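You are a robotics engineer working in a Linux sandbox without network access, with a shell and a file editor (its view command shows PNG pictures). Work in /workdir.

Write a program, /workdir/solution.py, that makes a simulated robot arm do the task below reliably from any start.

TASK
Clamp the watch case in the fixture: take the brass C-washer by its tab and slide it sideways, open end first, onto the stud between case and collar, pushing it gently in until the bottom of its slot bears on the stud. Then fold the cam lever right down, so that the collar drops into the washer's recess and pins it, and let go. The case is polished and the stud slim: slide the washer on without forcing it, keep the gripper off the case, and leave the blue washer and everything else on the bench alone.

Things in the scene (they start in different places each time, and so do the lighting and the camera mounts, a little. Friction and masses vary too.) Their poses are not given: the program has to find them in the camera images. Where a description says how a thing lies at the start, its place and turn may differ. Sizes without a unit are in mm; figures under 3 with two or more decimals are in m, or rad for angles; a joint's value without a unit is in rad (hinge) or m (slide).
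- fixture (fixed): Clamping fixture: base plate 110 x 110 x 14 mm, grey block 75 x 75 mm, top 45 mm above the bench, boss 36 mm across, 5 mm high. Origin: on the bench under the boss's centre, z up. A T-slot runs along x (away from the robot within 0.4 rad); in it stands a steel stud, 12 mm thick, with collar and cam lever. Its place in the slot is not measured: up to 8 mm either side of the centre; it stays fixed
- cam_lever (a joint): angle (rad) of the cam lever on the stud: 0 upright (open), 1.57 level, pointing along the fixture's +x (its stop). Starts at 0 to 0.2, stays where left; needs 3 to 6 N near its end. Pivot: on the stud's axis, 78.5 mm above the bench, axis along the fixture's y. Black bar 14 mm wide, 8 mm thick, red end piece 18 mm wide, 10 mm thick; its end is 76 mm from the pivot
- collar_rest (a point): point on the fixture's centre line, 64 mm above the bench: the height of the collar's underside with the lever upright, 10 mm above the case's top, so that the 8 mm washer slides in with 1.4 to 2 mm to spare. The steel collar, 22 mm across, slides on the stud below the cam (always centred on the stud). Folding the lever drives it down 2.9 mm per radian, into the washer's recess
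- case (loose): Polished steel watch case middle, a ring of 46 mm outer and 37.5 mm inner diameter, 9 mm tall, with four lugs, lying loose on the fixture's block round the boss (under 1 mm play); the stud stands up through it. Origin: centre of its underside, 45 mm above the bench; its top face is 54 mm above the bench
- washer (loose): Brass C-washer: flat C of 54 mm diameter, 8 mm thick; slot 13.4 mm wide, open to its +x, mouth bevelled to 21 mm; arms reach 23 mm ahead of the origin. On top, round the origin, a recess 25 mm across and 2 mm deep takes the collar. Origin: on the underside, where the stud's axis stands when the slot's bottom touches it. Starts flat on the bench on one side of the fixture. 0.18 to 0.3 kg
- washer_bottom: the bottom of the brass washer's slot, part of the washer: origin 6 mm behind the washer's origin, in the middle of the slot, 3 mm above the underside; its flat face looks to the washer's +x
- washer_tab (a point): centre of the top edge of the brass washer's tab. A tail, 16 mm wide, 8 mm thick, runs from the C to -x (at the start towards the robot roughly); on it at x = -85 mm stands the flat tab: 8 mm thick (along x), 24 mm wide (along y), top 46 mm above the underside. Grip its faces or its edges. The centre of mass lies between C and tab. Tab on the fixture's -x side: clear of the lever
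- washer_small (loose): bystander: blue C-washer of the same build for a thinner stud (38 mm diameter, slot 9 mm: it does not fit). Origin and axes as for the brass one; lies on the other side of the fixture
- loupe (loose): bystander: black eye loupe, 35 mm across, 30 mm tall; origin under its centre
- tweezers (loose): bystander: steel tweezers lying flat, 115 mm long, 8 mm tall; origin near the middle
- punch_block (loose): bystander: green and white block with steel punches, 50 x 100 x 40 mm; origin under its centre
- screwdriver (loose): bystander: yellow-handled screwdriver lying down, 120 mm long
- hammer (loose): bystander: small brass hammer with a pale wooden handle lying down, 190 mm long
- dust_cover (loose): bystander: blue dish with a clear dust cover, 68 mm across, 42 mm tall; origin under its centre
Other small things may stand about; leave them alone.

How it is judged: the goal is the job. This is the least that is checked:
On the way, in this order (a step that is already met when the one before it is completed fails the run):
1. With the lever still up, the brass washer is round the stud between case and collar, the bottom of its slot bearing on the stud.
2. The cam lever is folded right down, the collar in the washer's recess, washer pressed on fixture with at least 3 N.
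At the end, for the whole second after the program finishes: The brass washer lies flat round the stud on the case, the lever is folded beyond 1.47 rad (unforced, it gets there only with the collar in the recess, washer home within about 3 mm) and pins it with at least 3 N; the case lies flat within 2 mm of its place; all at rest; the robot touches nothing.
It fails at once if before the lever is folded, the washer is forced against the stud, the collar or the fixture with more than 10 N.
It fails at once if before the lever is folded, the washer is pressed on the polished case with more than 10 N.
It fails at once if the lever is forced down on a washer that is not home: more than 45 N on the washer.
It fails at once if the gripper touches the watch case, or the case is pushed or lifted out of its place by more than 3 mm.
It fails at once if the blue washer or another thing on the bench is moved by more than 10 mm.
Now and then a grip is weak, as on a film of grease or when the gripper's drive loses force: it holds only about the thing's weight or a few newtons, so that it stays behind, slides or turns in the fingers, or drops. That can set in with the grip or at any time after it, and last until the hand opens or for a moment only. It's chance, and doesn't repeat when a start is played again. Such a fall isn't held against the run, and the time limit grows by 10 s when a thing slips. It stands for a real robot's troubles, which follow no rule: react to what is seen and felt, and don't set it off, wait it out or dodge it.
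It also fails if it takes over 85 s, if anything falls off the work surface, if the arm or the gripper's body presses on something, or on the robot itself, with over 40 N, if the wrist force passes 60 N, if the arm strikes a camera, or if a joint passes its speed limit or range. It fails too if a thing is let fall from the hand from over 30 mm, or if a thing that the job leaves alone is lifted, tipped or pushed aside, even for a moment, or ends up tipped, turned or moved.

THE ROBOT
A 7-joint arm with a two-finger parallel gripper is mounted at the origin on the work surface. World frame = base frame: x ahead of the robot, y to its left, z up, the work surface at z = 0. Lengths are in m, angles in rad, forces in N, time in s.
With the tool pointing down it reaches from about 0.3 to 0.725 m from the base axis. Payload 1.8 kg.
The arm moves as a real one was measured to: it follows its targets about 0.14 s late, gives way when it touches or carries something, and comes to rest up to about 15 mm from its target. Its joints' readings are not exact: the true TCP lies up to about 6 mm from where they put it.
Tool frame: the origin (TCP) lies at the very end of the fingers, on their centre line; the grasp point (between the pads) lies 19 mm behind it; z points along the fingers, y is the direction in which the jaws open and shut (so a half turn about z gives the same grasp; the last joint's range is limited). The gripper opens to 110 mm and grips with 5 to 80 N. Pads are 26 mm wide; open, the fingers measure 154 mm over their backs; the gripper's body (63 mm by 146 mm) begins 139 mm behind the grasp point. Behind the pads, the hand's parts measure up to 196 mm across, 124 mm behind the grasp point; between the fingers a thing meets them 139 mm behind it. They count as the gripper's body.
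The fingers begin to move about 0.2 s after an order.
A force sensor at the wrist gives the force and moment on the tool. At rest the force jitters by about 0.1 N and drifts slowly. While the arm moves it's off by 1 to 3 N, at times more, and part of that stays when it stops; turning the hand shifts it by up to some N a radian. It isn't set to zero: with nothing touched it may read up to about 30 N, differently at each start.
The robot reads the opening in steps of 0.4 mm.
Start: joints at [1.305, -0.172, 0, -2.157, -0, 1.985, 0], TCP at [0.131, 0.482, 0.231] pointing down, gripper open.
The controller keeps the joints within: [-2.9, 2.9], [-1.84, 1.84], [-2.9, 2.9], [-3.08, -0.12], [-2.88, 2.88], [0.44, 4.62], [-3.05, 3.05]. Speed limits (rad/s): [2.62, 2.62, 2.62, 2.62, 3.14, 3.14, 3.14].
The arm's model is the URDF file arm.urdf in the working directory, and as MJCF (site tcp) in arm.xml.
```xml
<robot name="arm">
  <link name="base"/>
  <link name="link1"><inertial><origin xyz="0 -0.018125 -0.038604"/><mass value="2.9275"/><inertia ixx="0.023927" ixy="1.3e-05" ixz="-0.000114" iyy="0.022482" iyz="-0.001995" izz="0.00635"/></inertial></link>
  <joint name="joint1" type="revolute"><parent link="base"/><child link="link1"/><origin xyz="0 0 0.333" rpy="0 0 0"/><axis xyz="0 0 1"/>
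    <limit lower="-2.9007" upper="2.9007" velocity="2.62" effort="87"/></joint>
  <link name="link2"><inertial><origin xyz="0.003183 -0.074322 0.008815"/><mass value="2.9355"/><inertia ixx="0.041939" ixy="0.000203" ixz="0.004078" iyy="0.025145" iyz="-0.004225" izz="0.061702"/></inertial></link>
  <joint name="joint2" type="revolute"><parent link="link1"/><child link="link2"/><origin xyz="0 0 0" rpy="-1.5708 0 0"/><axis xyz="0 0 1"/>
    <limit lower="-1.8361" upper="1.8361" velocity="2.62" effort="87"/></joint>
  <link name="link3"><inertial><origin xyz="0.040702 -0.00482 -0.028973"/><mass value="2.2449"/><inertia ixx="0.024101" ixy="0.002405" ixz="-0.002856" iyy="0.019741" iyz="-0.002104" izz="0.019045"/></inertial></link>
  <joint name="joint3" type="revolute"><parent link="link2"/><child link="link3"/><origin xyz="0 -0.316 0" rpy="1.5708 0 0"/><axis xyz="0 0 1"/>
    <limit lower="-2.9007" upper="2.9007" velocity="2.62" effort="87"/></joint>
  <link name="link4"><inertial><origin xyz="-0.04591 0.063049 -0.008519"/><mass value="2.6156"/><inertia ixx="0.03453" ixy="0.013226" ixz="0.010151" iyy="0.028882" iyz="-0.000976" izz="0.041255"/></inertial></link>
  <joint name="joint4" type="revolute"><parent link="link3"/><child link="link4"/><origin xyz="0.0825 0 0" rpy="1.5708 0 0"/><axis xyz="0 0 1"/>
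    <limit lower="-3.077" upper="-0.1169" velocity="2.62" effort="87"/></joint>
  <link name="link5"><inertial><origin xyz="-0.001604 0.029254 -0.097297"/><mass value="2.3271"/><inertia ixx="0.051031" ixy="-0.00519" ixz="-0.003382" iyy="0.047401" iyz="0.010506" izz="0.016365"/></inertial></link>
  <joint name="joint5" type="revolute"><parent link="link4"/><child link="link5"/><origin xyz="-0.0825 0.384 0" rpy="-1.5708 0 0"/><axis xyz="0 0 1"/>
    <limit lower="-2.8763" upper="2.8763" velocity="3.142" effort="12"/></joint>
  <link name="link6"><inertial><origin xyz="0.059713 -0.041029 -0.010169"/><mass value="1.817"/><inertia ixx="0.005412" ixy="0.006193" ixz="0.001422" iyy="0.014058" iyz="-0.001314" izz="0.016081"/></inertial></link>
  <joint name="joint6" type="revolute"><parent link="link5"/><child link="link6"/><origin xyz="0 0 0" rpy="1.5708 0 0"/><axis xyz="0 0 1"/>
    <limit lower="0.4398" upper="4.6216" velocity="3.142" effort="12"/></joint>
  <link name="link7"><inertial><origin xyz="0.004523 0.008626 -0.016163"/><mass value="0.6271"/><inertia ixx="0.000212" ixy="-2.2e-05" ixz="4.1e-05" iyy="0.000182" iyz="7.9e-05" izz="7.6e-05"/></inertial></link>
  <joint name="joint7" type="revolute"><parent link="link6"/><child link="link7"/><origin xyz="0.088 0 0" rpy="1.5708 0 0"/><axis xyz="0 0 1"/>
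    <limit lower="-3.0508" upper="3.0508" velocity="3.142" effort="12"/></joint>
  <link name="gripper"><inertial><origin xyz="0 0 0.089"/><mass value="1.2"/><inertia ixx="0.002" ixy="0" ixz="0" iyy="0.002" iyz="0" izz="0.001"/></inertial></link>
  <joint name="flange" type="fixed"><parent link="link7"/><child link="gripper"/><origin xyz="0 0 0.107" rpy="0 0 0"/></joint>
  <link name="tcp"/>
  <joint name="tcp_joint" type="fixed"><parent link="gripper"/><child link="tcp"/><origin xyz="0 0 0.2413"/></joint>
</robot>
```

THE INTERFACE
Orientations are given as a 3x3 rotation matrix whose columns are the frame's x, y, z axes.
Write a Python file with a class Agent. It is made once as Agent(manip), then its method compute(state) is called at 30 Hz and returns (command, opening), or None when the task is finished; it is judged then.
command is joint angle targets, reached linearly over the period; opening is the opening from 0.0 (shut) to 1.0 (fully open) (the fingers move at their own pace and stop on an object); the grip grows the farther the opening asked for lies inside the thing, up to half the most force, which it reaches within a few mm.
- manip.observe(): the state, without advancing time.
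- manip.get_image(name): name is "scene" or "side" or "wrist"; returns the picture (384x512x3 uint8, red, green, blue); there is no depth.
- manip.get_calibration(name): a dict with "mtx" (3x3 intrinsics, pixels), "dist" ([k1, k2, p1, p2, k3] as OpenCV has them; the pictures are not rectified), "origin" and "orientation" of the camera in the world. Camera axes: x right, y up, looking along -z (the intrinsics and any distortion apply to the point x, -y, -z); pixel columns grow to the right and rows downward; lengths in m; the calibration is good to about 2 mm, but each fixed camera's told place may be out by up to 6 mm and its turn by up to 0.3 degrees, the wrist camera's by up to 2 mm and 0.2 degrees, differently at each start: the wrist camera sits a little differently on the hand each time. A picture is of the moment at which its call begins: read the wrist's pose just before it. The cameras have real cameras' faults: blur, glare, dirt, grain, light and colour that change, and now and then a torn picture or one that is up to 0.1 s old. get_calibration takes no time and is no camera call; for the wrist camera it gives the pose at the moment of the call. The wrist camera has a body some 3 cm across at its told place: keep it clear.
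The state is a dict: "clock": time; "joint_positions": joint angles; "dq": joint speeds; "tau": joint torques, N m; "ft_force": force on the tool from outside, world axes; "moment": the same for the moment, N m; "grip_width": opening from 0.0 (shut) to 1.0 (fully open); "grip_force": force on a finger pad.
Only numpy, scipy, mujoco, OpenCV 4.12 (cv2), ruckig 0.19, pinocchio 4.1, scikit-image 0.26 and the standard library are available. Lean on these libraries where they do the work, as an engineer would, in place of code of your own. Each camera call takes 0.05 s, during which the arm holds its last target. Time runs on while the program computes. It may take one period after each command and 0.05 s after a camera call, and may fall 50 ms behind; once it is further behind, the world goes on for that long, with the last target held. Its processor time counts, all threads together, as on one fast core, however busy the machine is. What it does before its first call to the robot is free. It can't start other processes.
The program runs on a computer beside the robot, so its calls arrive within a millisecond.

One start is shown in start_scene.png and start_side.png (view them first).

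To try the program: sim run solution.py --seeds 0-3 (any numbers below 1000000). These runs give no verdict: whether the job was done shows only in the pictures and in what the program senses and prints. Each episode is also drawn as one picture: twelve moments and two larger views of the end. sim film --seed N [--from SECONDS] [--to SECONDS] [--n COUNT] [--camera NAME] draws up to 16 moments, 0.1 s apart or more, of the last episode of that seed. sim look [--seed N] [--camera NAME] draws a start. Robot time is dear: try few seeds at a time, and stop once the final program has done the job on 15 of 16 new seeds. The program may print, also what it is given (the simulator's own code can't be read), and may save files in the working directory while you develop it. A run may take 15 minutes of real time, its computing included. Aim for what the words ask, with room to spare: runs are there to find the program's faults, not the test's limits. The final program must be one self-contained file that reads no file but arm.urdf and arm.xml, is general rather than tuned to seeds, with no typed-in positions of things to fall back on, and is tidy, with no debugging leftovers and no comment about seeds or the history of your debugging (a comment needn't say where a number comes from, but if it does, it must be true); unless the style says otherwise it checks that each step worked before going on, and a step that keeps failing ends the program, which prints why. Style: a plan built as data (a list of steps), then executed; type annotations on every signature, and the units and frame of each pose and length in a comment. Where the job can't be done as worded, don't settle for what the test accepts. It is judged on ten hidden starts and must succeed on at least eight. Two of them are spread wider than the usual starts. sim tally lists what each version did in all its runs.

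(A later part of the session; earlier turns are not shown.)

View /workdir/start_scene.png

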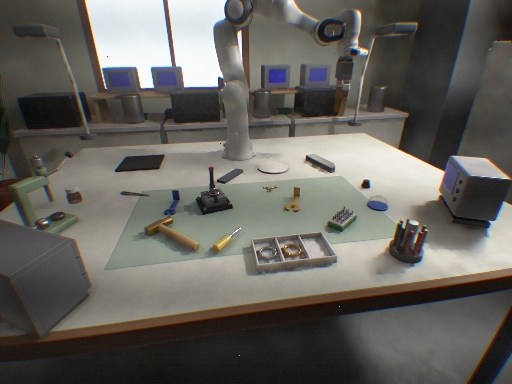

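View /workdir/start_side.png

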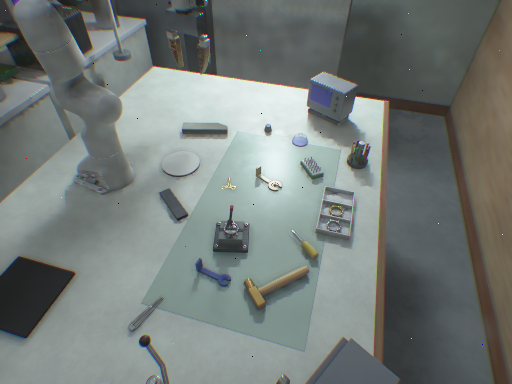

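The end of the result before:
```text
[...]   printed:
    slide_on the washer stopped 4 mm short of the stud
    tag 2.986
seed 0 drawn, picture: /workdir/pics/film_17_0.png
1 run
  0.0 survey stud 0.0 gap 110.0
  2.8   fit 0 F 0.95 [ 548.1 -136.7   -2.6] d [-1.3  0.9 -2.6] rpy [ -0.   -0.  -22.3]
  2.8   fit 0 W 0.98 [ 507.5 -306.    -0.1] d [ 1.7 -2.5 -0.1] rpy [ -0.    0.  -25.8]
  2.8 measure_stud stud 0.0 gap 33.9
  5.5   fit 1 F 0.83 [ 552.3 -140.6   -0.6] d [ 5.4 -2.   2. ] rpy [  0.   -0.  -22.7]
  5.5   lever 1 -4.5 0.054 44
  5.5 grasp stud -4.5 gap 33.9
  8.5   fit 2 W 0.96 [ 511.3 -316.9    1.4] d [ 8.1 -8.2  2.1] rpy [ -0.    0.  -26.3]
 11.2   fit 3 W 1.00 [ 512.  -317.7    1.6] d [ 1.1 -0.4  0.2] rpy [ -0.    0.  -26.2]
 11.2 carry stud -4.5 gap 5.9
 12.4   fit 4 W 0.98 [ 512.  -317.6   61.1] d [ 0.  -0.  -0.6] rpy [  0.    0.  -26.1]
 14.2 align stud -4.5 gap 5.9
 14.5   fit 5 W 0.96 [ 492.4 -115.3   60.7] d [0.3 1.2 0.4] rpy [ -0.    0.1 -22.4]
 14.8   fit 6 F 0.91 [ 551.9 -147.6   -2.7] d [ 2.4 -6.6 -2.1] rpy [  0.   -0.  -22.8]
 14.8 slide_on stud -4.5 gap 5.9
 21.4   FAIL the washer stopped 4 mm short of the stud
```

View /tmp/y.png

```bash
cd /workdir; cp /tmp/y.png /tmp/y0.png; python dev/show.py 0 14.5 22 >/dev/null; cp /tmp/y0.png /tmp/y.png
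```

View /tmp/z.png

View /workdir/pics/film_17_0.png

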